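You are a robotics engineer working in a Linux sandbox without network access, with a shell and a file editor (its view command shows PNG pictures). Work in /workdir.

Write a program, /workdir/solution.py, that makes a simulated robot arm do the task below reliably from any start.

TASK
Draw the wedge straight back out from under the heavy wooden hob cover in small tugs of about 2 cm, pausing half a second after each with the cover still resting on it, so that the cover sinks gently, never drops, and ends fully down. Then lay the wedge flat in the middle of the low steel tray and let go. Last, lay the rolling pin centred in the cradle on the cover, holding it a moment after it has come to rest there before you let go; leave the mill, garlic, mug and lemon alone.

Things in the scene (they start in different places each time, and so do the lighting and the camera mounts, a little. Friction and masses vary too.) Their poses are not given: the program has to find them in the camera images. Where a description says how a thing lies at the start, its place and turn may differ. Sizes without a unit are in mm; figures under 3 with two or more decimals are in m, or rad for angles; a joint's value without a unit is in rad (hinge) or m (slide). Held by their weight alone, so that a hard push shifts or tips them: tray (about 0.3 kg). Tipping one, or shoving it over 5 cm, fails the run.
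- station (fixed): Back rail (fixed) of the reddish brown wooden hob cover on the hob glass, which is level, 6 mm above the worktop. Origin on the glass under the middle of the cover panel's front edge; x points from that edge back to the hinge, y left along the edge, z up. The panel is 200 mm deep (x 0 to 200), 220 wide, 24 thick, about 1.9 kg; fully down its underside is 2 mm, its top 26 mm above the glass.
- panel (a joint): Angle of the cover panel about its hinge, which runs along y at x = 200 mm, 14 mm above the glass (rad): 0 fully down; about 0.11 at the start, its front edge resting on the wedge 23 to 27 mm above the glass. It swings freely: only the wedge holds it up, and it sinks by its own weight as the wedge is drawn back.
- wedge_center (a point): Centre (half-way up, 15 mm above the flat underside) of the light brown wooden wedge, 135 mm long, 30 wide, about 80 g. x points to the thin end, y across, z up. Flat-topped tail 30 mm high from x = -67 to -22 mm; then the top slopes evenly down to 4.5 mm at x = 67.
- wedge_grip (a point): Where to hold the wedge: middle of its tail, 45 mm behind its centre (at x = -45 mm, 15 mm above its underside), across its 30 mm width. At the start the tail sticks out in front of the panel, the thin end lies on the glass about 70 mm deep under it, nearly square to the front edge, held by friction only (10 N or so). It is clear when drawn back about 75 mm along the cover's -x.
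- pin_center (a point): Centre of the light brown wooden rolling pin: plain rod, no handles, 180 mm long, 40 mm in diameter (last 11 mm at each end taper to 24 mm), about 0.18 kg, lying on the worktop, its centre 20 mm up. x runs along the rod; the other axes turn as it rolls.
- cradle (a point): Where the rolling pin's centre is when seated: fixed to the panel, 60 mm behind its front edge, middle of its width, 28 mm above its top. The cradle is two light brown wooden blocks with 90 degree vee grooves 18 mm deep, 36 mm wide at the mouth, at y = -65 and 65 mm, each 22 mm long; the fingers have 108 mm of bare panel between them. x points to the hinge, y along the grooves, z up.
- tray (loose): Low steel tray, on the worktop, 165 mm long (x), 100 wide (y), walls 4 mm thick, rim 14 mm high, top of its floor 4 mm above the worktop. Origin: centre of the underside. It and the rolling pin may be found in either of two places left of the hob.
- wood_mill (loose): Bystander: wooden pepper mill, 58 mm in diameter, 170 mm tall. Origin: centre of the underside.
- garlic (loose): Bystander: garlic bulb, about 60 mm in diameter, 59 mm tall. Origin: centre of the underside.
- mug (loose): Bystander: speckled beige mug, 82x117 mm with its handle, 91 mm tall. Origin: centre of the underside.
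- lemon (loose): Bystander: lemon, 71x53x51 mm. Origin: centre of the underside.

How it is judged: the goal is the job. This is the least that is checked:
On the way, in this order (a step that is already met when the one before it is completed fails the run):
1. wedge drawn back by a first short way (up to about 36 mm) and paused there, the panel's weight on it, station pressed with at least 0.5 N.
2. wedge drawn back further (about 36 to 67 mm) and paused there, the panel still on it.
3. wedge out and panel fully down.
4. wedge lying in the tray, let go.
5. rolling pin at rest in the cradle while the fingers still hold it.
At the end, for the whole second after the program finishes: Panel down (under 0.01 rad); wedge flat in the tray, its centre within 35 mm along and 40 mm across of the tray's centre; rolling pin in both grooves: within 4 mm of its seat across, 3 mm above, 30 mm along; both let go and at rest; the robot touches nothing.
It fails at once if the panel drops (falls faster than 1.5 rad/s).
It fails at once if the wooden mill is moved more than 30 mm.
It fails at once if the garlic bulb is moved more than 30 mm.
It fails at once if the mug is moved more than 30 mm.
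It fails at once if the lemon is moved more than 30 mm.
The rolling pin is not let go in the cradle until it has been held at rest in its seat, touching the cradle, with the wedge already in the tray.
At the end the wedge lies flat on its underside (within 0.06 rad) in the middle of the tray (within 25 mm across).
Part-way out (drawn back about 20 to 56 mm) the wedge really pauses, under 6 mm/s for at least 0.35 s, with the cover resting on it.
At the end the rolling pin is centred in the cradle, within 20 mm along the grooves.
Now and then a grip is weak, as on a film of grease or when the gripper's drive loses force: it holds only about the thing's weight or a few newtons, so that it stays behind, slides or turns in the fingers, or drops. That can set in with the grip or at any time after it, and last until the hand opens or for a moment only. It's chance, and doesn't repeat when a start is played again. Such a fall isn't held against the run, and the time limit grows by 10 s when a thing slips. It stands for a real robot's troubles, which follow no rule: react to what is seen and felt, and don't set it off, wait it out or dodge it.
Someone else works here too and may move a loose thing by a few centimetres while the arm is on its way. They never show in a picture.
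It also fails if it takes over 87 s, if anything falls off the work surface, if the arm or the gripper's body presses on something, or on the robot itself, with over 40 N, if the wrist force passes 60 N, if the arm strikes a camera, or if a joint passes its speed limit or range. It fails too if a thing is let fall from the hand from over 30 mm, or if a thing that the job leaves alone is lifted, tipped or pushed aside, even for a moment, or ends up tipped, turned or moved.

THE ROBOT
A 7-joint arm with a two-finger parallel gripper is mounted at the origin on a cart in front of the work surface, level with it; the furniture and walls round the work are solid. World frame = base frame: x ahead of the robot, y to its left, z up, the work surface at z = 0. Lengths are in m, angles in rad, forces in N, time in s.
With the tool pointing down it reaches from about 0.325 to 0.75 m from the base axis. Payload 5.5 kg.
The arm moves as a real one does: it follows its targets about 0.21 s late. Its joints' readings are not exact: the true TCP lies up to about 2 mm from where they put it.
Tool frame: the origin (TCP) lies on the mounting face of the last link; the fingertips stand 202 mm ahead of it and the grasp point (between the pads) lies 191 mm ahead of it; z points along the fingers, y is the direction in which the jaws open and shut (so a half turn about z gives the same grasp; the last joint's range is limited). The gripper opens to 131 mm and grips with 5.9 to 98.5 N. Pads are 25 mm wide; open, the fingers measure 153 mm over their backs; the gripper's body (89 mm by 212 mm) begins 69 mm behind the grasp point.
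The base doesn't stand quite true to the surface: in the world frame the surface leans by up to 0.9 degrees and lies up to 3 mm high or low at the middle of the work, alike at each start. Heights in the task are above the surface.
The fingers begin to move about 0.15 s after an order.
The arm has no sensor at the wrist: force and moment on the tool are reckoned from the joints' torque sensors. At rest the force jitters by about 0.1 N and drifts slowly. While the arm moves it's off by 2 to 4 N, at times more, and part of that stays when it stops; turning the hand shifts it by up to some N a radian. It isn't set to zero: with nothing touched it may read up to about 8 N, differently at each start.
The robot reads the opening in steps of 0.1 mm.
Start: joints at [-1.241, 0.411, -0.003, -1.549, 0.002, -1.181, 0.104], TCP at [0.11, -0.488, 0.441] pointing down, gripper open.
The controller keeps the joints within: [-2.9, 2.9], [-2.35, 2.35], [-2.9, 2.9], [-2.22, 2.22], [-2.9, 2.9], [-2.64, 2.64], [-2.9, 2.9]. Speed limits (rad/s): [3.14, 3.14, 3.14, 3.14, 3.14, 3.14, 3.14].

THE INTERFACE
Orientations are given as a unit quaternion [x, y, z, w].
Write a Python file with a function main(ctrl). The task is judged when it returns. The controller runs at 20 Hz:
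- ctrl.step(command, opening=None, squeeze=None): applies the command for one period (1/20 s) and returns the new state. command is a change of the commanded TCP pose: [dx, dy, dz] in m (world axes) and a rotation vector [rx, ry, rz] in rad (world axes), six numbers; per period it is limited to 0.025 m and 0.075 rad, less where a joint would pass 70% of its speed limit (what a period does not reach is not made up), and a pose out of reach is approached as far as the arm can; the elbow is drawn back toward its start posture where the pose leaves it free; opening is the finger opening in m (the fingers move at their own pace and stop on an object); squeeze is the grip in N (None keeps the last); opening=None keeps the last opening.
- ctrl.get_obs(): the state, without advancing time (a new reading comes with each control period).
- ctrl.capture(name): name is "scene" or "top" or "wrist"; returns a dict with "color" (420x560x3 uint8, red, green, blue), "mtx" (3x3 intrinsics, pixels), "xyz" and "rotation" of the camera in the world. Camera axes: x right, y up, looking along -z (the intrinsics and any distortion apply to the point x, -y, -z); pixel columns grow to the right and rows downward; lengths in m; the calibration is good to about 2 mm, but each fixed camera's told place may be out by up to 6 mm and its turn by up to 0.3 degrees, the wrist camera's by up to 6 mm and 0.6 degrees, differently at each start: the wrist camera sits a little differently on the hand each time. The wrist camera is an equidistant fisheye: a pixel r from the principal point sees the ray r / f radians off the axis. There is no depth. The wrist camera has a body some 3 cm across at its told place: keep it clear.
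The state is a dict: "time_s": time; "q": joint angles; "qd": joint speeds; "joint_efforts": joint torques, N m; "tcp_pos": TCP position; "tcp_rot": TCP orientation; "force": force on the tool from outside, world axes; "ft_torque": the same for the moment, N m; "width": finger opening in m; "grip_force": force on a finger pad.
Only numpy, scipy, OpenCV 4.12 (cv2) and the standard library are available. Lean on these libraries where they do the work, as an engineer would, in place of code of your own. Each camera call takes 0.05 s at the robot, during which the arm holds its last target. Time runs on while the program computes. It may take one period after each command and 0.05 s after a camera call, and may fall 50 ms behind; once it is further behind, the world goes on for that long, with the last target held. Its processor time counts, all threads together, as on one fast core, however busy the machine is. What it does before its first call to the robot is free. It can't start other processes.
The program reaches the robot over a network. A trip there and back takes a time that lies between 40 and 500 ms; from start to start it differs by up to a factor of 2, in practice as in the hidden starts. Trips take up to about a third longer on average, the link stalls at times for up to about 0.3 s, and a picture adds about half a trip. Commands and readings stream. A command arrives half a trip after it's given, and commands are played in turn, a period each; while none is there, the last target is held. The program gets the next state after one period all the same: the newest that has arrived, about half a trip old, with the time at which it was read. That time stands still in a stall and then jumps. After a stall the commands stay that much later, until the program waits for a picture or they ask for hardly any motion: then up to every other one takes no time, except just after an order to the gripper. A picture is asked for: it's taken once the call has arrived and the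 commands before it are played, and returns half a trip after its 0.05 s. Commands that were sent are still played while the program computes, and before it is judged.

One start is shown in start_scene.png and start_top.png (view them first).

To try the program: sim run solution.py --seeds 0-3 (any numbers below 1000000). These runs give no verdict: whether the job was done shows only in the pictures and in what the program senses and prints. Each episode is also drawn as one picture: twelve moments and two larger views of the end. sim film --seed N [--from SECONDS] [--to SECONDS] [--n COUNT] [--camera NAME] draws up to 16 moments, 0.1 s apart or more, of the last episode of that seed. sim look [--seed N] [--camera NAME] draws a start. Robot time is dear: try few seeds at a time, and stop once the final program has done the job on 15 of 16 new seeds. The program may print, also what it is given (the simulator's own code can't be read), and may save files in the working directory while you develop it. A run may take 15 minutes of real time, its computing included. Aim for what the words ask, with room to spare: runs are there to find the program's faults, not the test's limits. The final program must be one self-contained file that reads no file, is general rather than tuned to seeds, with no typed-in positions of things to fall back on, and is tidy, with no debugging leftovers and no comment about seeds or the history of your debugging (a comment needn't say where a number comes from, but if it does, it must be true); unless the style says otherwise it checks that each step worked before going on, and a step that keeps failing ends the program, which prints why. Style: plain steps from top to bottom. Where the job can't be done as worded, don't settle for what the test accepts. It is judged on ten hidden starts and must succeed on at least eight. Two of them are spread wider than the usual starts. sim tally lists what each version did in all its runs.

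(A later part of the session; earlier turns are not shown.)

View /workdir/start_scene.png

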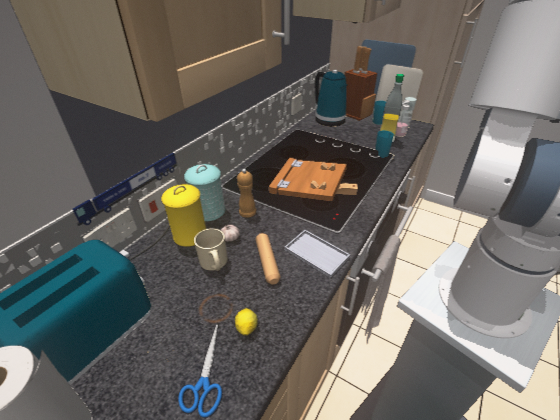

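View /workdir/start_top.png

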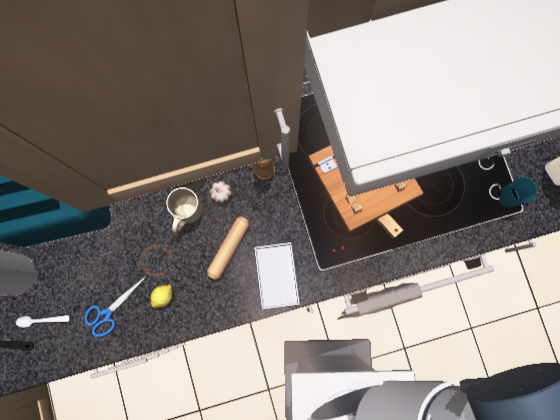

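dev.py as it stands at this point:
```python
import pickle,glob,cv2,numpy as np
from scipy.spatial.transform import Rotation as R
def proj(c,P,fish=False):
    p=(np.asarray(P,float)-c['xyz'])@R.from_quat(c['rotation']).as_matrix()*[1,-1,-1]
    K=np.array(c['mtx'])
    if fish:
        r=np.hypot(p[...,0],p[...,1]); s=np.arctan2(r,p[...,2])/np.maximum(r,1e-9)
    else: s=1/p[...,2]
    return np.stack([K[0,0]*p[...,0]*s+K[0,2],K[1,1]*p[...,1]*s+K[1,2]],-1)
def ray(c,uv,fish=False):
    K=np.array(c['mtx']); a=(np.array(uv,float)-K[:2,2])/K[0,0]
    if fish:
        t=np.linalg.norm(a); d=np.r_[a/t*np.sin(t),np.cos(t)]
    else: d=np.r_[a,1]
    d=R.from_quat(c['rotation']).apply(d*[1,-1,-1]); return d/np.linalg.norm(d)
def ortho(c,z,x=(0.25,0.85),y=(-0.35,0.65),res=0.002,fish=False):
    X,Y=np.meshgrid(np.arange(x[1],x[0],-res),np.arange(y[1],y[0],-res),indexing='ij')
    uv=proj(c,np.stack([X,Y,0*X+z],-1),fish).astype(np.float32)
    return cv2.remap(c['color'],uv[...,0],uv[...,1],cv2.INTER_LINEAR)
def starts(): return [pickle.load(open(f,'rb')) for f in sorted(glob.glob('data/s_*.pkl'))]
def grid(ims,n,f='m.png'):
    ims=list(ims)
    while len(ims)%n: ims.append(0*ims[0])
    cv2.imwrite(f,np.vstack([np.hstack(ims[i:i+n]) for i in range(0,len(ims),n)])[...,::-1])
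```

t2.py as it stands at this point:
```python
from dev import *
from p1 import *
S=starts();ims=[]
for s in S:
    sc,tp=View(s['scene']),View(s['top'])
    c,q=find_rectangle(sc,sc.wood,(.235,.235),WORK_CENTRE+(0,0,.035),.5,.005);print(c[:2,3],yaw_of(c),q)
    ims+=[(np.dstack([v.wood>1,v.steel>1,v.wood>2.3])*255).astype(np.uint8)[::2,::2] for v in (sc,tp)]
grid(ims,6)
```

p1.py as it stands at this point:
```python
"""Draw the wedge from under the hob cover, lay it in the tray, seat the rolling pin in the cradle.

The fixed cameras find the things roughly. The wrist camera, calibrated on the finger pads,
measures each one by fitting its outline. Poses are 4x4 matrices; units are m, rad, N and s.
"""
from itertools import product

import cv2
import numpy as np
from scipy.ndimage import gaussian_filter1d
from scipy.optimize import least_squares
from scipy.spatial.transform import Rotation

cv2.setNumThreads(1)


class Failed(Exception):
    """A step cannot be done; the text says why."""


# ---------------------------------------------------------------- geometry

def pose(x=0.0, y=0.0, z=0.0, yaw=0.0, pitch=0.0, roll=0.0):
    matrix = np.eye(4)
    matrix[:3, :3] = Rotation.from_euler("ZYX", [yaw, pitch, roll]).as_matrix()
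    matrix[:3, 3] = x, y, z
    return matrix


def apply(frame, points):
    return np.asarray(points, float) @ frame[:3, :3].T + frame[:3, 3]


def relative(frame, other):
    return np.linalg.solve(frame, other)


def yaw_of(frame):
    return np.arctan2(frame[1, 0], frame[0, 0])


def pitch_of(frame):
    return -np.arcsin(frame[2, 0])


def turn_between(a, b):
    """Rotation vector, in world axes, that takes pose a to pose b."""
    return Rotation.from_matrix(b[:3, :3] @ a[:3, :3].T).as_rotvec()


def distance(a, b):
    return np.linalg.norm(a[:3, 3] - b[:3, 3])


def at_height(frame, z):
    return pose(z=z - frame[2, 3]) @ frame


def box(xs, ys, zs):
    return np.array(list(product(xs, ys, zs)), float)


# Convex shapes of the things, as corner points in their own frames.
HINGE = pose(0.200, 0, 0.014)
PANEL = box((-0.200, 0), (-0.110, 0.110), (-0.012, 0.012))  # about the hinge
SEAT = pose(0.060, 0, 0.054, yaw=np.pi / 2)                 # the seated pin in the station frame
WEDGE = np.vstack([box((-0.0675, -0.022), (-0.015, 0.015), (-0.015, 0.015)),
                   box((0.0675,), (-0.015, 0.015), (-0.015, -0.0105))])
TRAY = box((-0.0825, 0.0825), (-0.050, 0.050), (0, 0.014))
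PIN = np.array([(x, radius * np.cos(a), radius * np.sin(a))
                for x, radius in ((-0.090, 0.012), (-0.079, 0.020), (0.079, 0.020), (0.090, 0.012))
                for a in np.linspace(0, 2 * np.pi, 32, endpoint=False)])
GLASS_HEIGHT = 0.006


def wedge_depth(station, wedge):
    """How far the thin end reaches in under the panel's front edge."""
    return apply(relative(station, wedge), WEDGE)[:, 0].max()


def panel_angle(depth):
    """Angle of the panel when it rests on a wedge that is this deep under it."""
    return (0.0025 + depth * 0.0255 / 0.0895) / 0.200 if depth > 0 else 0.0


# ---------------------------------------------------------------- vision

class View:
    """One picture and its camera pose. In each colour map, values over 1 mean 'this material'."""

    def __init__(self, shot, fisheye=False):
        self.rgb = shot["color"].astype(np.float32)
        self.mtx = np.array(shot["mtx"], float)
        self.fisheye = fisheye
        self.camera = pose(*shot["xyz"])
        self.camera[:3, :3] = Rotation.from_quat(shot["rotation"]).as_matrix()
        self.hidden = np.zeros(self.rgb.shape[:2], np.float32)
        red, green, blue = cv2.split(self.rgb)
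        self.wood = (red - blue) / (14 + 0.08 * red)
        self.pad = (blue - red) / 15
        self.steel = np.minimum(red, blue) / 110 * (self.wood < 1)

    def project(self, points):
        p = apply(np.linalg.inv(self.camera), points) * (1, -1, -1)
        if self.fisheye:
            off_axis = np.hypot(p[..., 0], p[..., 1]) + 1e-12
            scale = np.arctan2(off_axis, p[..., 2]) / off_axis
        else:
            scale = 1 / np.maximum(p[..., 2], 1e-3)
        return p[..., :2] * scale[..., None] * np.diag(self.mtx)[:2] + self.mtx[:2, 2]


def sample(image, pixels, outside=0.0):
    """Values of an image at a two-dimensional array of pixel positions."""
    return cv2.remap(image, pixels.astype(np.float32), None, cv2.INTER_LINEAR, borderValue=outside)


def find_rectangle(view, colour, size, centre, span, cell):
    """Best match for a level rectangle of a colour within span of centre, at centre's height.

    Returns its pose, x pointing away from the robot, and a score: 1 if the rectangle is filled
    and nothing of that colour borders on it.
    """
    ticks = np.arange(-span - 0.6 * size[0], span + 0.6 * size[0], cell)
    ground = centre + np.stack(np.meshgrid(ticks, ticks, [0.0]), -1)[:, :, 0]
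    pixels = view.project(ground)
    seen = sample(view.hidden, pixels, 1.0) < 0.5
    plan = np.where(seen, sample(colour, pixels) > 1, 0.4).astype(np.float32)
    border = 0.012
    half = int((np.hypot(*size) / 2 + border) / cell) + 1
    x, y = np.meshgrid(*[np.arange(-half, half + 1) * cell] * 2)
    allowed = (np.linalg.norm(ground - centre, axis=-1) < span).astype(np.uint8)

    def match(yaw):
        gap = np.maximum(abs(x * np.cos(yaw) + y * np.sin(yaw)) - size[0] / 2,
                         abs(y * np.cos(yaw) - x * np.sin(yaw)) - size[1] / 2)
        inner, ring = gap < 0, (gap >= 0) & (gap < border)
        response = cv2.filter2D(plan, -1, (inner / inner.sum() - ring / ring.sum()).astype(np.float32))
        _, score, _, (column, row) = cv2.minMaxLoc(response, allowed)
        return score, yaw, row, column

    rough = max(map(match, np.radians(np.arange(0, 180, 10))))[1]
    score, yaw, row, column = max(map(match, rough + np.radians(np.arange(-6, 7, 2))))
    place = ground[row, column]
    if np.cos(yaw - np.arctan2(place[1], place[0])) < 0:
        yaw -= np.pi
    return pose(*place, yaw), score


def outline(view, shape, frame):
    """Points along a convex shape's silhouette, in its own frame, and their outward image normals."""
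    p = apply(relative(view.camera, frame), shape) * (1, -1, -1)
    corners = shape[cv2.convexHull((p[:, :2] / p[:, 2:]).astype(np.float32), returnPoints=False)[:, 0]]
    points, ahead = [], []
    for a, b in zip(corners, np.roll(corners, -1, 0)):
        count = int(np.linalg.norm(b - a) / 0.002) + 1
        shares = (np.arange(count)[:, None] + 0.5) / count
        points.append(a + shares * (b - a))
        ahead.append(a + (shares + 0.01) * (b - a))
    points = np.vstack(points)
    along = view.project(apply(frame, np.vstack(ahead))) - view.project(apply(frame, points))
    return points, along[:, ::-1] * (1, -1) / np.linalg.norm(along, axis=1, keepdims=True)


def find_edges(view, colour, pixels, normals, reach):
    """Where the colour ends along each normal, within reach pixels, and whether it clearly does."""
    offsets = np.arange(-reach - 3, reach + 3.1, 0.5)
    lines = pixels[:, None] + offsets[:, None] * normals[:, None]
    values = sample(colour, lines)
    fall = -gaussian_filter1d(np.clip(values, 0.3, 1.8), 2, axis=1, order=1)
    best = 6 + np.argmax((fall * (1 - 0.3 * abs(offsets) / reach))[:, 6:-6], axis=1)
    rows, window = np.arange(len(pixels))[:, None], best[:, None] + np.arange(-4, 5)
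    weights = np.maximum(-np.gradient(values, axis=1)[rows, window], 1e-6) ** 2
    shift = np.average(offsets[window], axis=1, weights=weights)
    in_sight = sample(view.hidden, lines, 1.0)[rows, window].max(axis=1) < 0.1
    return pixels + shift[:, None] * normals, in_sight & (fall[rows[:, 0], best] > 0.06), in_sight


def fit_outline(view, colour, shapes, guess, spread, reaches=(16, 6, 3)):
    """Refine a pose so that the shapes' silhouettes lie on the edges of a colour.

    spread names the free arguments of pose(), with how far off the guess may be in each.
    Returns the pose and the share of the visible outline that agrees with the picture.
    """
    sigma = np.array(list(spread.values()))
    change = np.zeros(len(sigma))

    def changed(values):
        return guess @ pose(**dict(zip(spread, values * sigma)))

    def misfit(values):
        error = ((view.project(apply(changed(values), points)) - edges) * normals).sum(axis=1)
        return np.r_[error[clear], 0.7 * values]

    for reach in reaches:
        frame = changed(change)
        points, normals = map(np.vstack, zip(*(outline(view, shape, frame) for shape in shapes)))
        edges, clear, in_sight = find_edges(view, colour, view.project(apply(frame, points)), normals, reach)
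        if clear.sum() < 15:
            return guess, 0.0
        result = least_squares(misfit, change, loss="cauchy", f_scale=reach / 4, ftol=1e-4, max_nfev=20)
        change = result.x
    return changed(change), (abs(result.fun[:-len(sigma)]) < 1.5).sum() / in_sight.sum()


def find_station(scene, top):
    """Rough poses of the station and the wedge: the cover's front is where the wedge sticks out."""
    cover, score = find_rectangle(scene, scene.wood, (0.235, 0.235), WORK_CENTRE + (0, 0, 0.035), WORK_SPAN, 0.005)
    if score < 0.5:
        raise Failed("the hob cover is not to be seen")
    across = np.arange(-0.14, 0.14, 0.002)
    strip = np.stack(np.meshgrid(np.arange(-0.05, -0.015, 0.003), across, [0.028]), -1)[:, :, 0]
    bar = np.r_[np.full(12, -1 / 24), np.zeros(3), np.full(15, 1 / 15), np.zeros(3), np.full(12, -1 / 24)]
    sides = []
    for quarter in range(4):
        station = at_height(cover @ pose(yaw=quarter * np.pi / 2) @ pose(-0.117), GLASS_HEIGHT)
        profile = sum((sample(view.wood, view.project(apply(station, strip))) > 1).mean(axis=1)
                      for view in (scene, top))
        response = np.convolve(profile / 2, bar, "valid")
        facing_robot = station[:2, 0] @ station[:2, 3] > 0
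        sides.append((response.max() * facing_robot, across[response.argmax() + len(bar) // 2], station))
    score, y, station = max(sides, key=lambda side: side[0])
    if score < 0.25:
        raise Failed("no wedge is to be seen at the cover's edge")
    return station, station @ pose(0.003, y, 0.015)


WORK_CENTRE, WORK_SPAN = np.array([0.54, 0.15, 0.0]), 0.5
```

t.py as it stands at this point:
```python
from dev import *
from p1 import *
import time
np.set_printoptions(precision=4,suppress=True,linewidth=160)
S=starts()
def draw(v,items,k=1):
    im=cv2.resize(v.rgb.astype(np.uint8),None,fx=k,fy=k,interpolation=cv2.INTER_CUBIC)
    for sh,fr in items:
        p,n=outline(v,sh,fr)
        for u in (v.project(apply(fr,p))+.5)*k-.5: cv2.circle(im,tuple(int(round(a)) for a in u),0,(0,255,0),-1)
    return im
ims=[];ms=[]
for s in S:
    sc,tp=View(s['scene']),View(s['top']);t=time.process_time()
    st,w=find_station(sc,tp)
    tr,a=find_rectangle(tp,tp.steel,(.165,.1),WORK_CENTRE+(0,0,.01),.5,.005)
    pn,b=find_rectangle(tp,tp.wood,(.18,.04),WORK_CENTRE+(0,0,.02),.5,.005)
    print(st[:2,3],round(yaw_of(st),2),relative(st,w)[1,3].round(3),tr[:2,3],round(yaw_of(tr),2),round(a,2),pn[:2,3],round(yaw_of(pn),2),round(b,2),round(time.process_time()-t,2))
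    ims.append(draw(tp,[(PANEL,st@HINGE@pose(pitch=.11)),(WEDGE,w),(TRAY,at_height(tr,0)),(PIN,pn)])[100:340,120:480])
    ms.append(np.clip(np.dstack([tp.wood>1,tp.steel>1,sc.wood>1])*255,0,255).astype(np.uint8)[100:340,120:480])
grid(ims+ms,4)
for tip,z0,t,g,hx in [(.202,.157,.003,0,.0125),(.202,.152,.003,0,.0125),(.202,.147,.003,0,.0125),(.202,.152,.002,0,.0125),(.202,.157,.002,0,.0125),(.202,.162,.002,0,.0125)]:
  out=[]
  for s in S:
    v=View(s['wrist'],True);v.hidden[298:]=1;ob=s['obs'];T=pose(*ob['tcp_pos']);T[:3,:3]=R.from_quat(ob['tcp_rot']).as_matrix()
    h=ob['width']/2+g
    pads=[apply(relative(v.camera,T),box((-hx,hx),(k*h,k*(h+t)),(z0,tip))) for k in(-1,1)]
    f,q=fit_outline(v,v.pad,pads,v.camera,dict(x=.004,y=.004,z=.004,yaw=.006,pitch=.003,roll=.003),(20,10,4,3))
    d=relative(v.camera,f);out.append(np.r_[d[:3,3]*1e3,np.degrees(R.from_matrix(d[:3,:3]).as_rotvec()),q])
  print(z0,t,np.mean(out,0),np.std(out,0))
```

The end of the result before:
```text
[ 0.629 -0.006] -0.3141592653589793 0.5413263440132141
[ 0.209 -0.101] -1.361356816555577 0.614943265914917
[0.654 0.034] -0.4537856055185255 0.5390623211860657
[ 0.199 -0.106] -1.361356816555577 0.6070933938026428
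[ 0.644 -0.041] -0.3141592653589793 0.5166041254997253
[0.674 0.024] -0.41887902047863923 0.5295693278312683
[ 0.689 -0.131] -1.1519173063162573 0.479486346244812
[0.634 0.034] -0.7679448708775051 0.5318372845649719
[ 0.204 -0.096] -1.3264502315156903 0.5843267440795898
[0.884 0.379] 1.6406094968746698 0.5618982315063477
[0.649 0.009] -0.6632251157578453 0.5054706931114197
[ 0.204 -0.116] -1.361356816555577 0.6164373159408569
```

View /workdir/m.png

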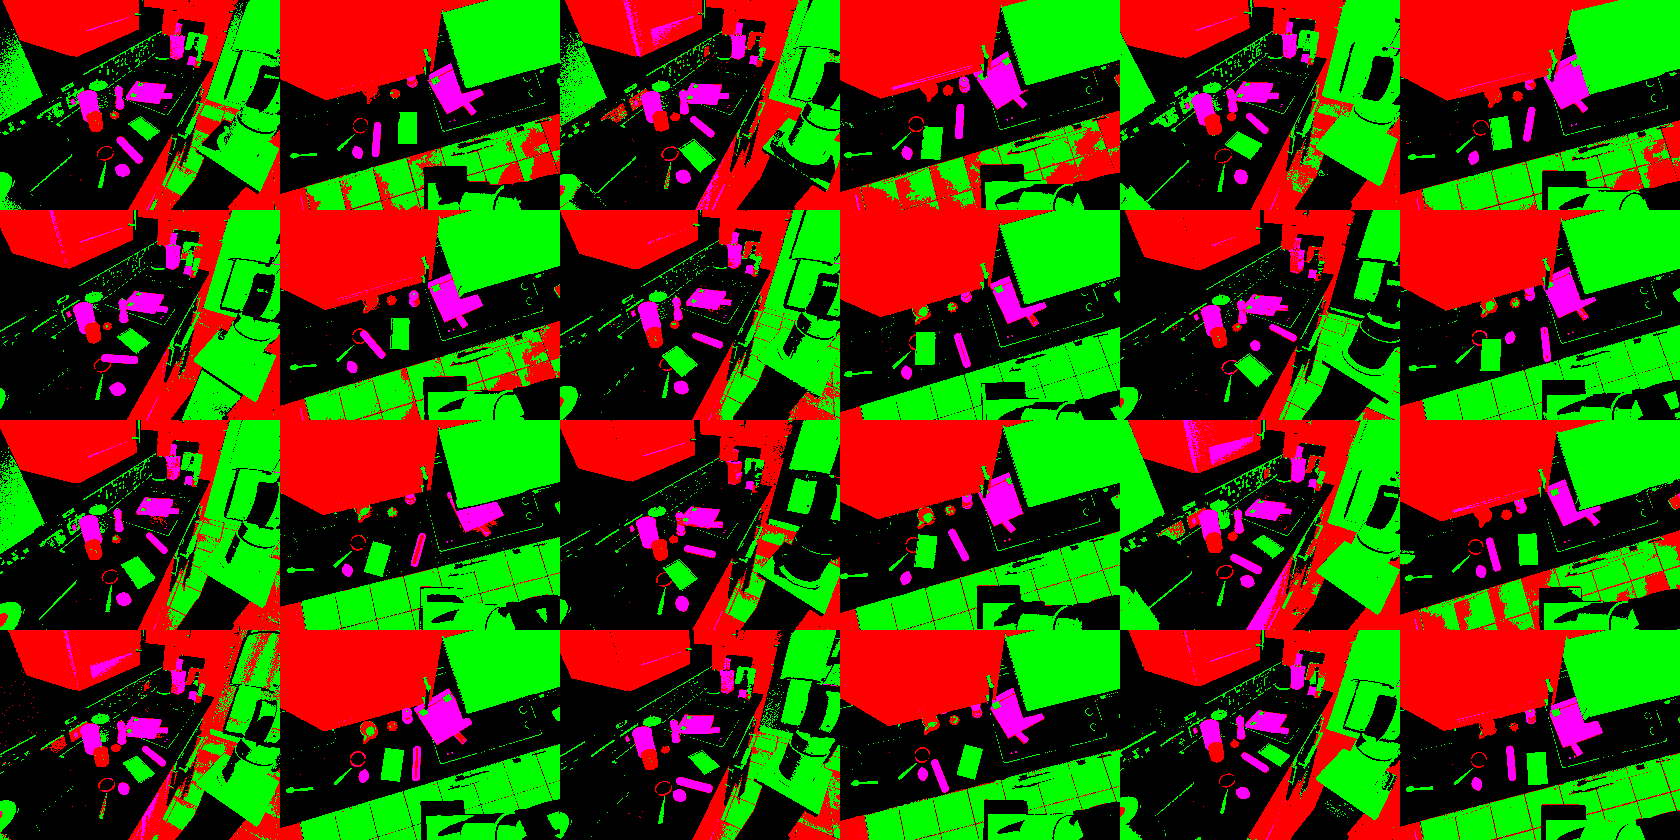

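```bash
cd /workdir; python3 - <<'E'
s=open('p1.py').read()
s=s.replace("        self.pad =","        self.red_wood = self.wood / 2.5 * (green < 0.8 * red)\n        self.pad =")
s=s.replace("find_rectangle(scene, scene.wood, (0.235, 0.235), WORK_CENTRE + (0, 0, 0.035), WORK_SPAN, 0.005)","find_rectangle(scene, scene.red_wood, (0.24, 0.25), top.aim(0.035), 0.5, 0.006)")
s=s.replace("if score < 0.5:\n        raise Failed(\"the hob","if score < 0.4:\n        raise Failed(\"the hob")
s=s.replace("pose(-0.117)","pose(-0.12)")
s=s.replace('''+ self.mtx[:2, 2]
''','''+ self.mtx[:2, 2]

    def aim(self, z):
        """The point at height z that the camera looks at."""
        place, axis = self.camera[:3, 3], self.camera[:3, 2]
        return place + axis * (z - place[2]) / axis[2]
''')
s=s.replace("\n\nWORK_CENTRE, WORK_SPAN = np.array([0.54, 0.15, 0.0]), 0.5\n","")
open('p1.py','w').write(s)
s=open('t.py').read()
s=s.replace("WORK_CENTRE+(0,0,.01)","tp.aim(.01)").replace("WORK_CENTRE+(0,0,.02)","tp.aim(.02)").replace("ims+ms","ims")
open('t.py','w').write(s)
E
python3 t.py
```

View /workdir/m.png

```text
[ 0.5574 -0.0505] 0.56 -0.006 [0.4338 0.2554] -0.03 0.9 [0.3784 0.4213] -0.03 0.89 0.28
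[ 0.5713 -0.008 ] 0.63 -0.004 [0.3488 0.4405] -0.1 0.9 [0.4585 0.2915] -0.07 0.9 0.28
[ 0.5891 -0.0138] 0.56 0.01 [0.429  0.4079] 0.17 0.92 [0.4733 0.2588] -0.17 0.91 0.3
[ 0.539  -0.0426] 0.49 0.026 [0.4629 0.3009] -0.03 0.91 [0.4123 0.4468] 0.7 0.9 0.29
[ 0.5742 -0.0731] 0.45 -0.004 [0.4172 0.4704] -0.03 0.89 [0.3966 0.2764] 0.28 0.93 0.27
[ 0.5992 -0.0223] 0.49 -0.002 [0.3594 0.4521] -0.03 0.91 [0.4087 0.1581] 0.07 0.86 0.28
[ 0.568  -0.1606] 0.49 0.014 [0.3658 0.401 ] -0.24 0.87 [0.4203 0.1869] -0.24 0.92 0.28
[ 0.5755 -0.0222] 0.52 0.05 [0.4201 0.4463] -0.1 0.87 [0.4496 0.2775] 0.49 0.9 0.29
[ 0.5903 -0.0661] 0.45 -0.04 [0.432  0.2343] 0.03 0.92 [0.4114 0.4204] 0.28 0.9 0.29
[ 0.5749 -0.0203] 0.63 0.004 [0.4173 0.329 ] -0.17 0.89 [0.4166 0.2001] -0.07 0.85 0.28
[ 0.5945 -0.0505] 0.66 0.052 [0.4264 0.2619] -0.24 0.88 [0.3556 0.4177] 0.42 0.9 0.27
[ 0.5471 -0.037 ] 0.45 0.056 [0.3995 0.2078] 0.07 0.91 [0.4237 0.3387] 0.14 0.85 0.28
0.157 0.003 [ 0.4818 -3.9716  3.1553  0.0731 -0.0334 -0.1599  0.7681] [2.1914 2.4568 2.4584 0.0417 0.156  0.3135 0.0663]
0.152 0.003 [ 1.5342 -3.3836  2.1612 -0.0299  0.2468 -0.2408  0.6716] [2.7389 2.5084 2.603  0.2199 0.5044 0.458  0.0507]
0.147 0.003 [ 1.0419 -3.6842  2.0964  0.0588  0.1625 -0.1125  0.6511] [1.8729 2.405  2.9862 0.0678 0.4937 0.4123 0.0526]
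0.152 0.002 [ 1.1227 -2.4114  2.3926  0.0137  0.1053 -0.3897  0.7841] [1.9525 2.4707 2.432  0.0395 0.1617 0.3563 0.0762]
0.157 0.002 [ 0.7065 -3.0223  4.3082  0.0428  0.0066 -0.3007  0.7885] [2.0103 2.2607 2.3219 0.0348 0.0373 0.3478 0.0795]
0.162 0.002 [ 0.6854 -2.6757  3.4433  0.0125 -0.0409 -0.4139  0.713 ] [1.7502 2.5326 2.8005 0.0177 0.1249 0.4843 0.0573]
```

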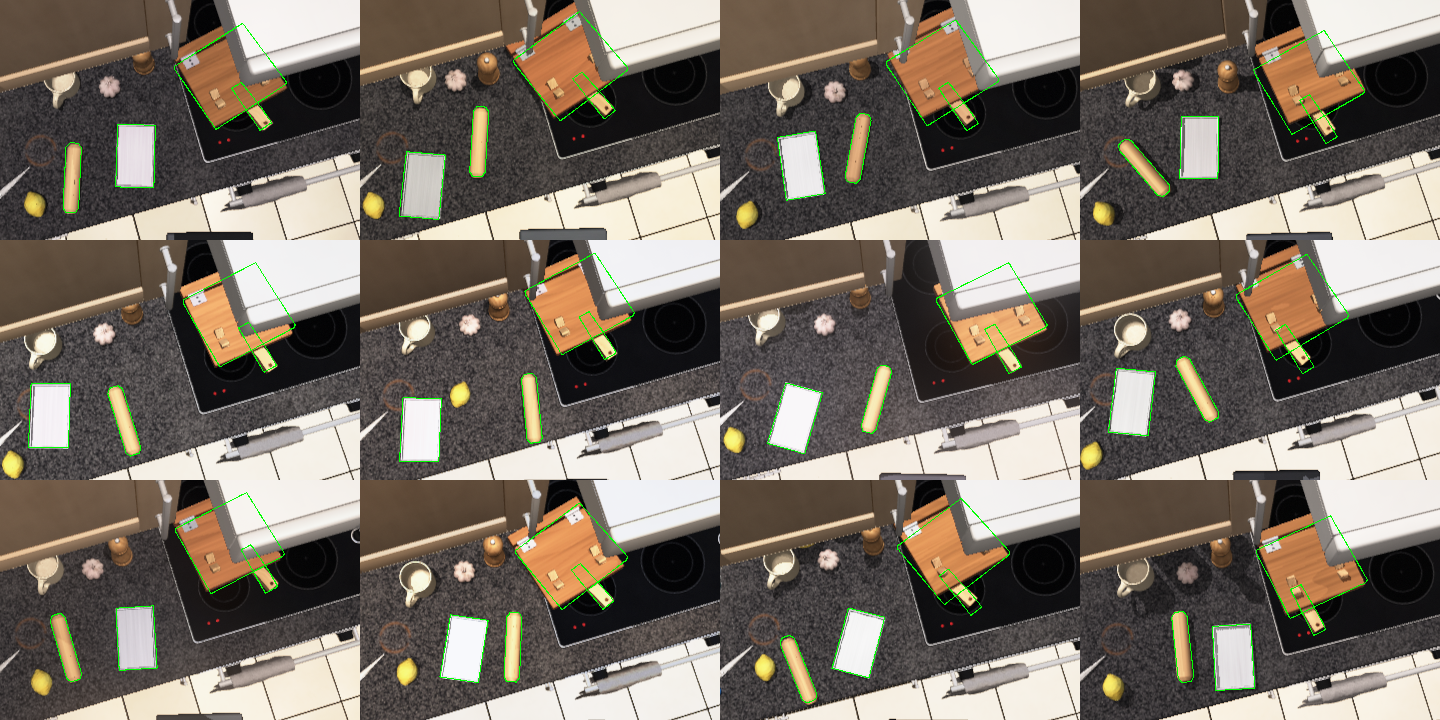

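```bash
cd /workdir; cat >> dev.py <<'E'
def draw(v,items,k=1):
    from p1 import outline,apply
    im=cv2.resize(v.rgb.astype(np.uint8),None,fx=k,fy=k,interpolation=cv2.INTER_CUBIC)
    for sh,fr in items:
        p,n=outline(v,sh,fr)
        for u in (v.project(apply(fr,p))+.5)*k-.5: cv2.circle(im,tuple(int(round(a)) for a in u),0 if k<2 else 1,(0,255,0),-1)
    return im
np.set_printoptions(precision=4,suppress=True,linewidth=160)
E
cat > t2.py <<'E'
from dev import *
from p1 import *
S=starts();log,caps=pickle.load(open(sorted(glob.glob('data/e_*'))[-1],'rb'))
D=[(i,s) for i,s in enumerate(S)]+[(2,c) for c in caps[1:4]]+[(2,caps[2])]*2
V=[]
for i,s in D:
    v=View(s['wrist'],True);v.hidden[300:]=1;ob=s['obs'];T=pose(*ob['tcp_pos']);T[:3,:3]=R.from_quat(ob['tcp_rot']).as_matrix();V.append((i,v,relative(v.camera,T),ob['width']/2))
sig=np.array([.003]*3+[.005]*3)
def lims(m,h,k): hx,tip,z0,t,g=m*1e-3; return np.array([(-hx,k*(h+g),z0),(hx,k*(h+g+t),tip)])
x=np.r_[12,201,155,2.5,0,np.zeros(72)]
for reach in (20,12,6,3,3,3):
    obs=[]
    for i,v,T,h in V:
        F=v.camera@pose(*(x[5+6*i:11+6*i]*sig))@T
        for k in(-1,1):
            L=lims(x[:5],h,k);p,n=outline(v,box(*L.T),F);e,c,_=find_edges(v,v.pad,v.project(apply(F,p)),n,reach)
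            obs.append((i,v,T,h,k,((p-L[0])/(L[1]-L[0]))[c],n[c],e[c]))
    def f(x):
        r=[]
        for i,v,T,h,k,u,n,e in obs:
            L=lims(x[:5],h,k);r.append(((v.project(apply(v.camera@pose(*(x[5+6*i:11+6*i]*sig))@T,L[0]+u*(L[1]-L[0])))-e)*n).sum(1))
        return np.r_[np.concatenate(r),x[5:]*.7]
    r=least_squares(f,x,loss='soft_l1',f_scale=reach/4,max_nfev=10);x=r.x;print(x[:5],np.median(abs(r.fun)))
print((x[5:].reshape(-1,6)*sig*[1e3,1e3,1e3,57,57,57]).round(2))
ims=[]
for i,v,T,h in [V[0],V[4],V[13]]:
    F=v.camera@pose(*(x[5+6*i:11+6*i]*sig))@T
    ims.append(draw(v,[(box(*lims(x[:5],h,k).T),F) for k in(-1,1)],4)[900:1300,600:1800])
grid(ims,1)
E
python3 t2.py
```

View /workdir/m.png

```text
[ 10.1152 195.51   153.8708   4.081   -0.9432] 0.5146457294274238
[ 10.7986 197.0144 152.325    3.4085  -0.6649] 0.23339843234072286
[ 11.1598 197.339  151.5957   3.032   -0.4523] 0.14399494690285128
[ 11.2228 197.3021 151.4454   3.0047  -0.4275] 0.1308494580538486
[ 11.2238 197.2907 151.4498   3.007   -0.4281] 0.1307949546359969
[ 11.2277 197.3024 151.452    3.003   -0.4269] 0.129500377752924
[[ 0.91 -0.    1.97  0.09  0.14 -0.07]
 [-3.73 -2.24 -0.06 -0.01 -0.05 -0.1 ]
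 [ 2.83 -3.08  0.27  0.3   0.27 -0.09]
 [ 0.58 -3.83 -2.21 -0.34 -0.33 -0.02]
 [-0.07  2.5  -4.4   0.29 -0.13 -0.02]
 [ 1.58  4.57 -1.51 -0.31 -0.17  0.11]
 [ 1.9  -1.09  3.79  0.13 -0.08 -0.06]
 [-2.21 -0.08  0.96  0.23 -0.33 -0.17]
 [-3.26 -2.37 -4.07  0.17  0.09 -0.01]
 [-2.46 -1.64  0.63 -0.39 -0.4   0.01]
 [ 2.28 -0.66  1.27 -0.24 -0.27  0.16]
 [ 0.52 -3.73 -3.47 -0.17 -0.63 -0.05]]
```

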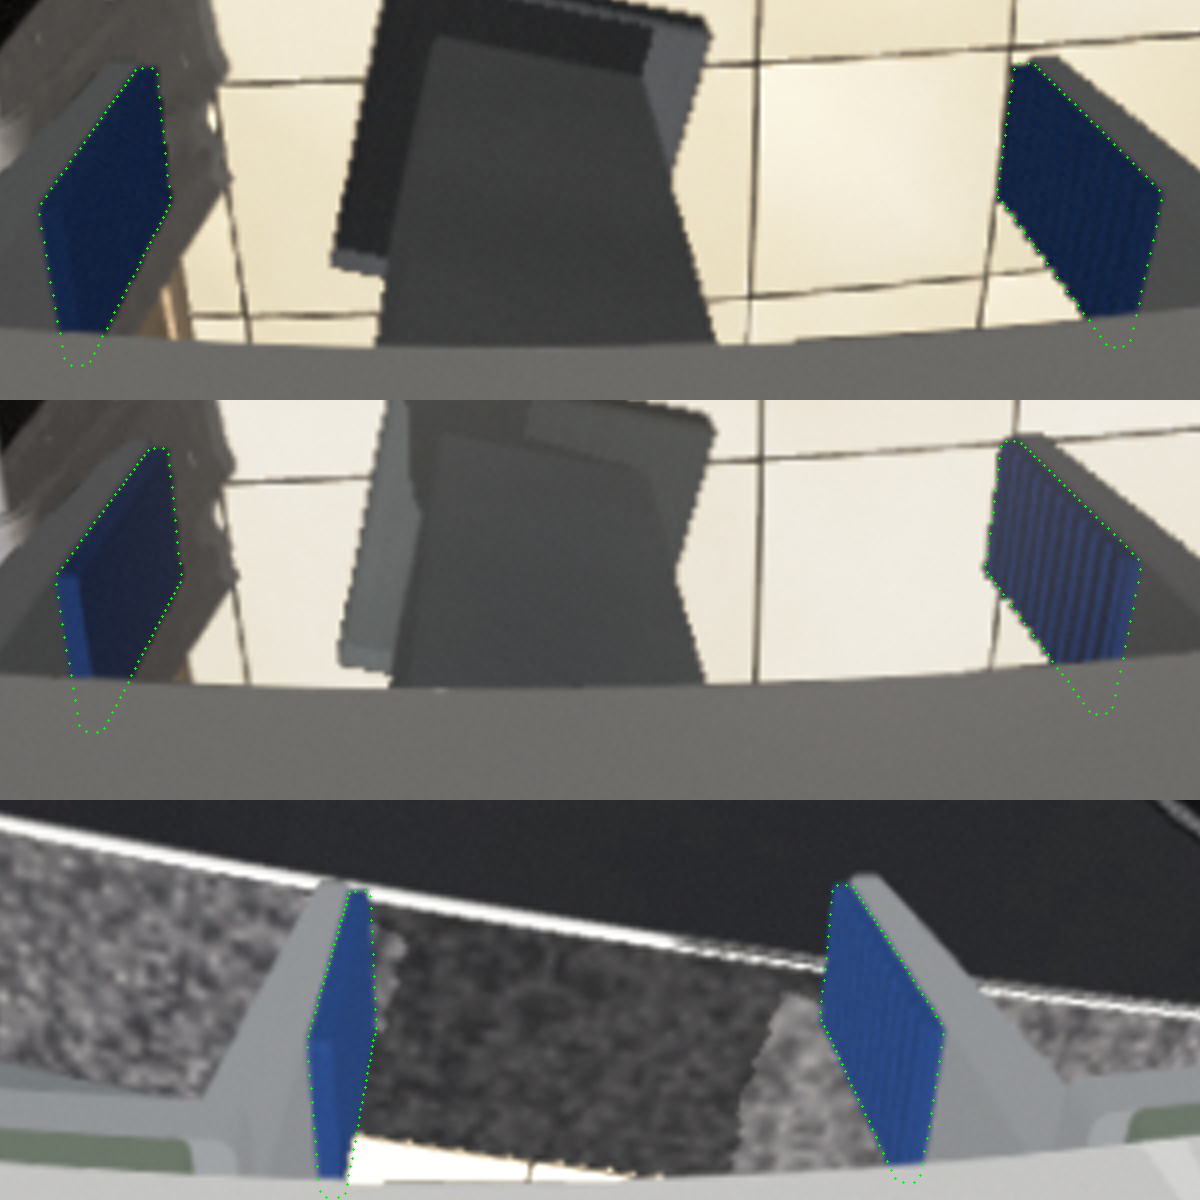

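```bash
cd /workdir; cat > t2.py <<'E'
from dev import *
from p1 import *
import time
log,caps=pickle.load(open(sorted(glob.glob('data/e_*'))[-1],'rb'))
def tool(ob):
    T=pose(*ob['tcp_pos']);T[:3,:3]=R.from_quat(ob['tcp_rot']).as_matrix();return T
def show(n,f,q): print(n,(f[:3,3]*1e3).round(1),R.from_matrix(f[:3,:3]).as_euler('ZYX').round(3),round(q,2))
for s in caps[::-1]:
    v=View(s['wrist'],True);v.hidden[300:]=1;h=s['obs']['width']/2
    pads=[apply(relative(v.camera,tool(s['obs'])),box((-.0112,.0112),(k*(h-.0004),k*(h+.0026)),(.1525,.1985))) for k in(-1,1)]
    f,q=fit_outline(v,v.pad,pads,v.camera,dict(x=.004,y=.004,z=.004,yaw=.005,pitch=.005,roll=.005),(20,10,4,3))
    corr=relative(f,v.camera);show('cal',corr,q)
sc,tp=View(caps[0]['scene']),View(caps[0]['top'])
st,w=find_station(sc,tp);show('st',st,0)
sh=lambda a:apply(HINGE@pose(pitch=a),PANEL)
for v in (sc,tp):
    st,q=fit_outline(v,v.wood,[sh(.11)],st,dict(x=.02,y=.02,yaw=.1),(8,4,2));show('st',st,q)
tr,a=find_rectangle(tp,tp.steel,(.165,.1),tp.aim(.01),.5,.005);tr=at_height(tr,0)
pn,b=find_rectangle(tp,tp.wood,(.18,.04),tp.aim(.02),.5,.005)
ims=[]
for i,s in enumerate(caps[1:]):
    v=View(s['wrist'],True);v.hidden[300:]=1;v.camera=v.camera@corr
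    t=time.process_time()
    if i<3:
        f,q=fit_outline(v,v.wood,[sh(.11)],st,dict(x=.01,y=.01,z=.01,yaw=.05));show('cover',f,q)
        f2,q=fit_outline(v,v.wood,[sh(.11)],st,dict(x=.01,y=.01,z=.01,yaw=.05,pitch=.02,roll=.02));show('cover6',f2,q)
        g,q=fit_outline(v,v.wood,[WEDGE],at_height(w,f[2,3]+.015),dict(x=.02,y=.02,yaw=.2),(20,8,3));show('wedge',g,q);print(wedge_depth(f,g))
        ims.append(draw(v,[(sh(.11),f),(WEDGE,g)],2)[:640])
    else:
        f,q=fit_outline(v,v.wood,[PIN],pn,dict(x=.01,y=.01,z=.01,yaw=.05));show('pin',f,q)
        g,q=fit_outline(v,v.steel,[TRAY],tr,dict(x=.01,y=.01,z=.01,yaw=.05));show('tray',g,q)
        ims.append(draw(v,[(PIN,f),(TRAY,g)],2)[:640])
    print(time.process_time()-t)
ims.append(cv2.resize((np.dstack([v.wood>1,v.steel>1,v.wood>2.3])*255).astype(np.uint8),None,fx=2,fy=2)[:640])
grid(ims,2)
E
python3 t2.py
```

View /workdir/m.png

```text
cal [-2.6  3.3 -1. ] [-0.004 -0.004  0.002] 1.0
cal [-2.8  3.3 -1.1] [-0.004 -0.005  0.002] 1.0
cal [-3.1  3.3 -1. ] [-0.004 -0.006  0.002] 1.0
cal [-3.3  3.3 -1.5] [-0.003 -0.007  0.002] 1.0
cal [-2.5  3.2 -1.2] [-0.005 -0.002  0.001] 1.0
cal [-2.5  3.5 -1.4] [-0.004 -0.003  0.001] 1.0
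st [589.1 -13.8   6. ] [0.559 0.    0.   ] 0
st [588.9  -6.1   6. ] [0.466 0.    0.   ] 0.66
st [599.1  -4.6   6. ] [0.468 0.    0.   ] 0.41
cover [595.9  -3.4   6.1] [0.47 0.   0.  ] 0.91
cover6 [595.9  -3.4   6.1] [0.472 0.002 0.006] 0.91
wedge [593.4   8.3  21.1] [0.698 0.    0.   ] 0.7
0.07221589074514238
0.03879870499999982
cover [595.1  -4.3   6.1] [0.472 0.    0.   ] 0.98
cover6 [595.2  -4.3   5.9] [ 0.472 -0.003  0.006] 0.99
wedge [592.6   7.5  21.1] [0.703 0.    0.   ] 0.48
0.07231949935404734
0.03866950499999988
cover [607.9  -1.6 -34. ] [0.472 0.    0.   ] 0.69
cover6 [608.4  -1.4 -35.5] [ 0.473 -0.006  0.004] 0.69
wedge [588.1  21.8 -19. ] [0.711 0.    0.   ] 0.43
0.062182259430830535
0.04494119699999999
pin [471.4 259.   21.7] [-0.161  0.     0.   ] 1.0
tray [423.5 413.    1.6] [0.167 0.    0.   ] 0.67
0.028008091000000013
pin [471.2 260.   22.1] [-0.162  0.     0.   ] 1.0
tray [424.1 408.    1. ] [0.165 0.    0.   ] 1.0
0.024899940000000065
```

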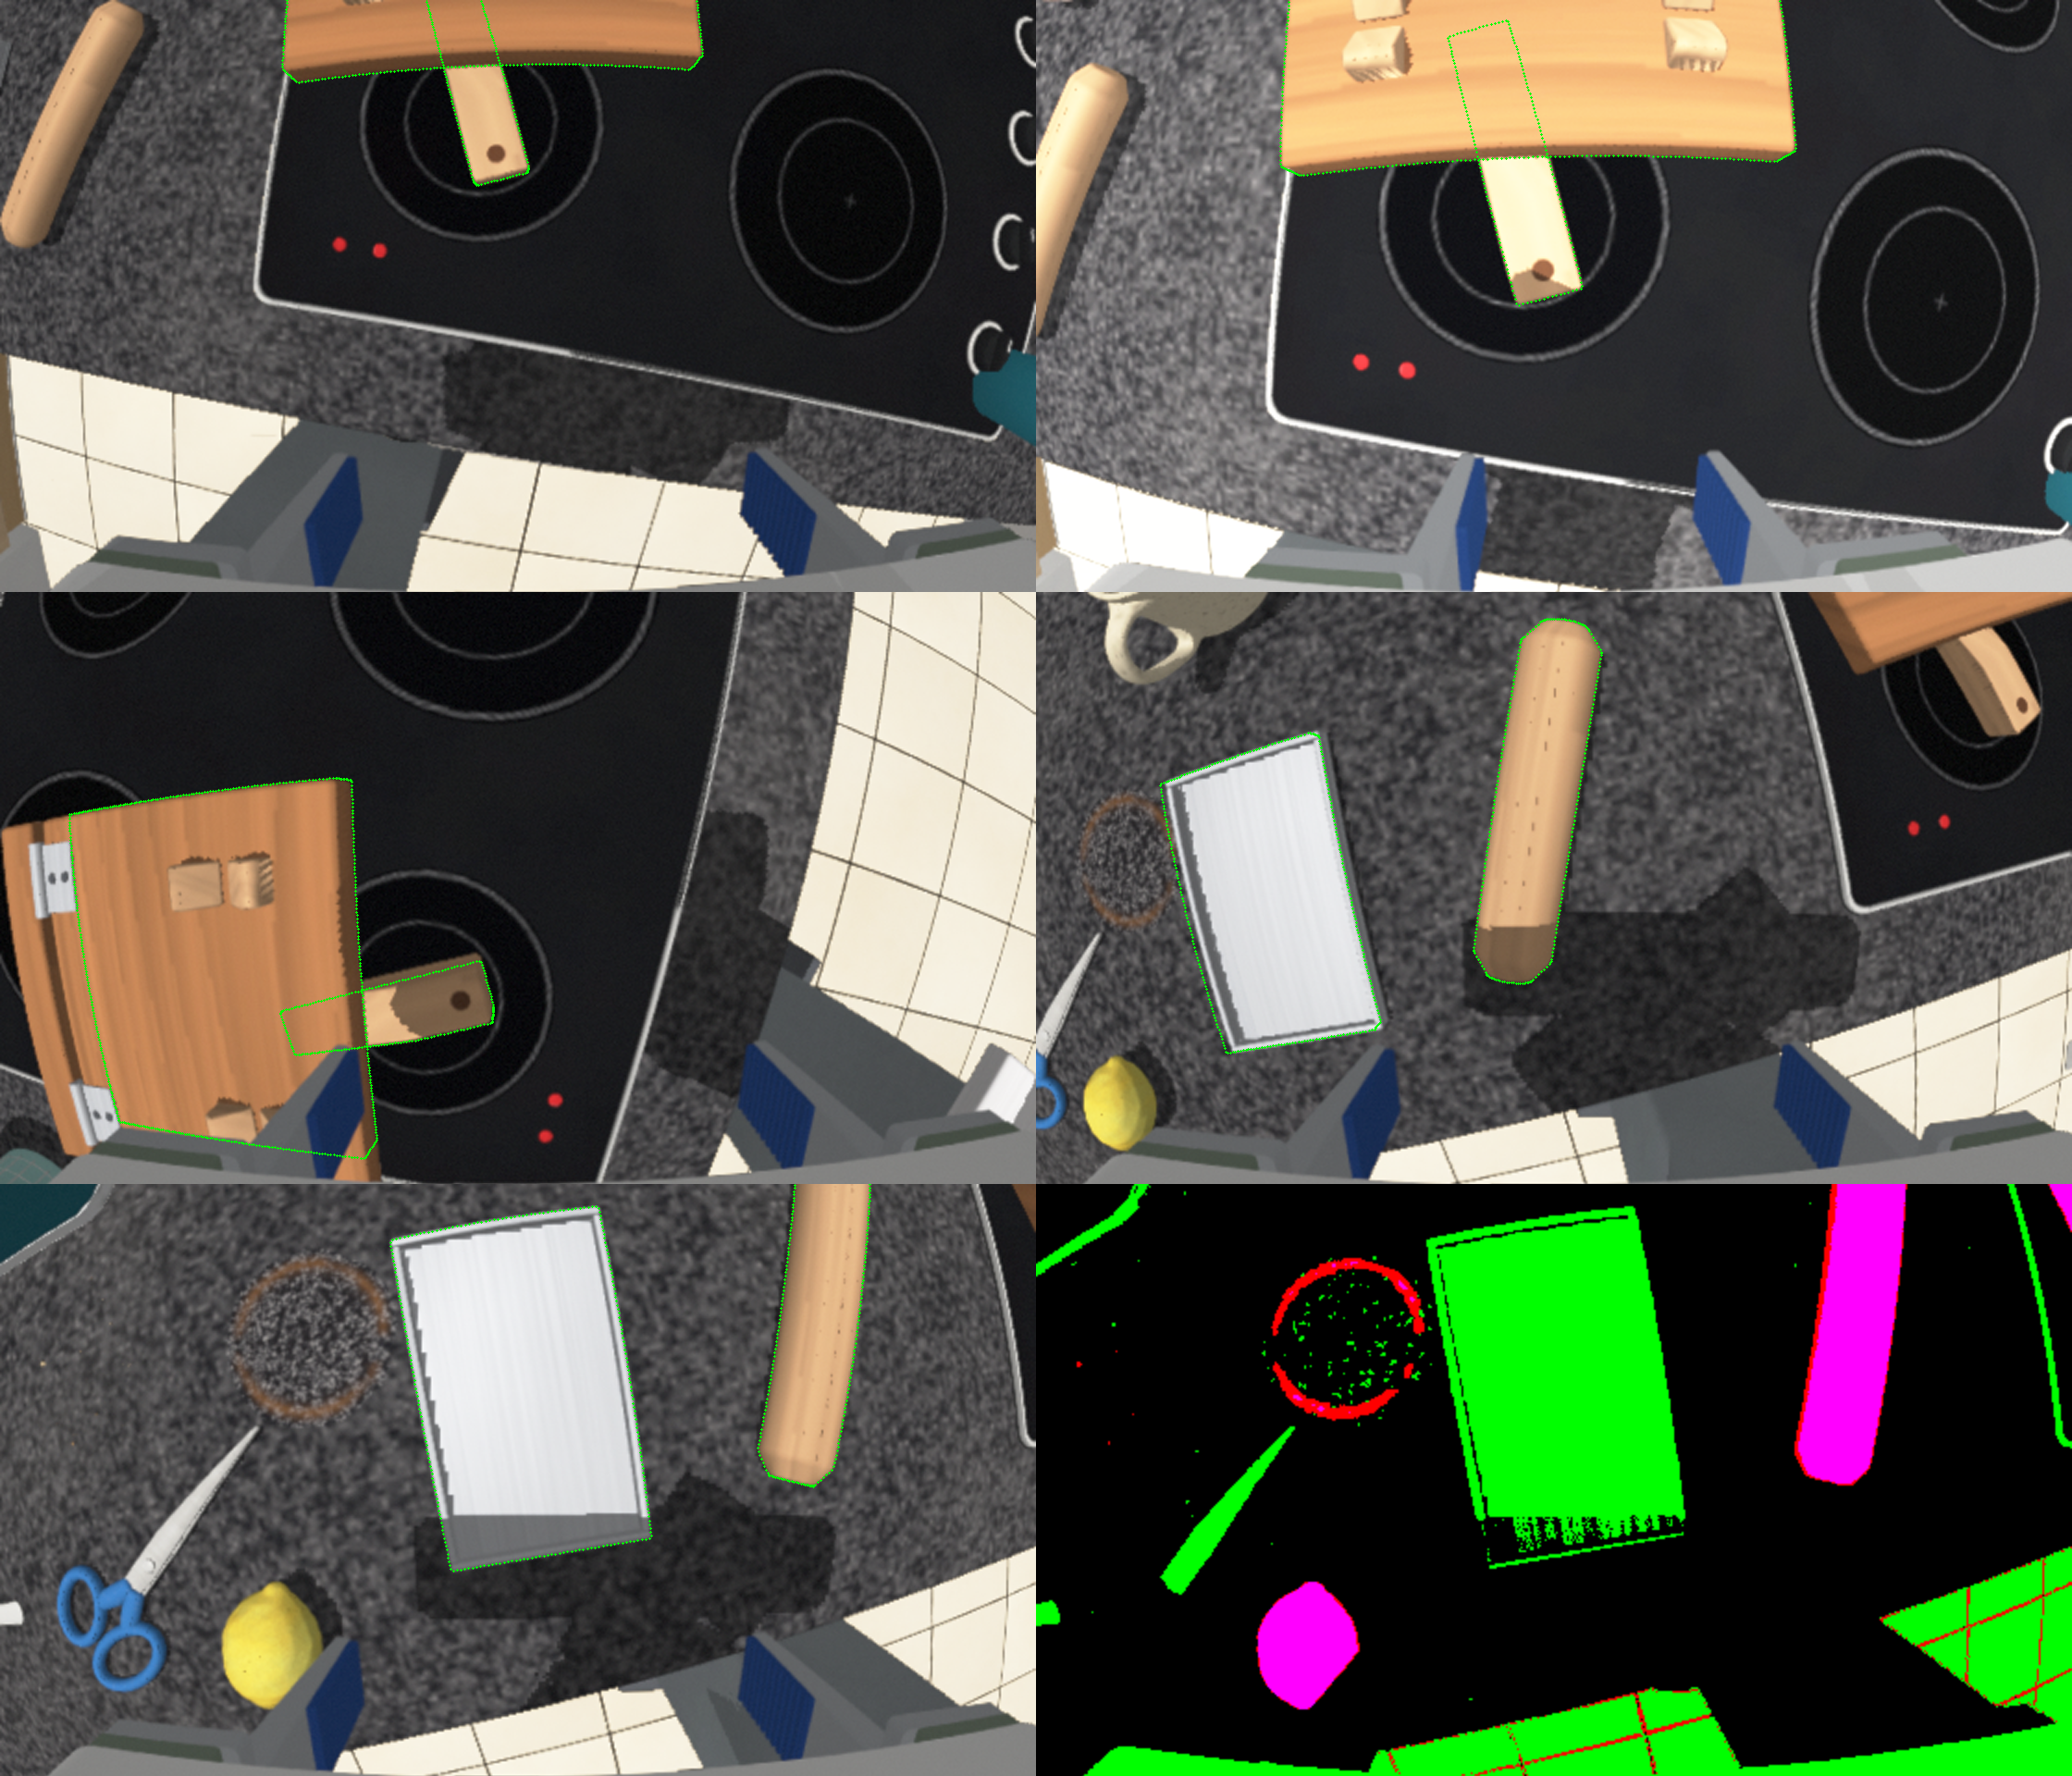

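```bash
cd /workdir; cat > t2.py <<'E'
from dev import *
from scipy.optimize import least_squares
import itertools
log,caps=pickle.load(open(sorted(glob.glob('data/e_*'))[-1],'rb'))
Q=np.array([l[2]['q'] for l in log]);P=np.array([l[2]['tcp_pos'] for l in log]);RR=R.from_quat([l[2]['tcp_rot'] for l in log])
for sg in itertools.product((1,-1),repeat=3):
    q=Q*[1,1,sg[0],-1,sg[1],-1,sg[2]]
    r1=R.from_euler('ZY',q[:,:2]);r1b=r1*R.from_euler('Z',q[:,2:3]);r2=r1*R.from_euler('ZY',q[:,2:4]);r3=r2*R.from_euler('ZYZ',q[:,4:7])
    e=(r3.inv()*RR);sd=(e*e[0].inv()).magnitude().max()
    if sd<.02:
        print(sg,sd,e[0].as_rotvec())
        f=lambda L:(np.array([0,0,L[0]])+r1b.apply([L[3],0,L[1]])+r2.apply([L[4],0,L[2]])+RR.apply([L[5],L[6],.185])-P).ravel()
        s=least_squares(f,[.3,.4,.4,0,0,0,0]);print(s.x,abs(s.fun).max())
S=starts()
E
python3 t2.py
```

```text
(1, 1, 1) 9.440007135271916e-16 [-0.      0.      3.1416]
[ 0.3034  0.4486  0.3458 -0.0273 -0.0371  0.0169  0.0493] 0.03344757465459186
```

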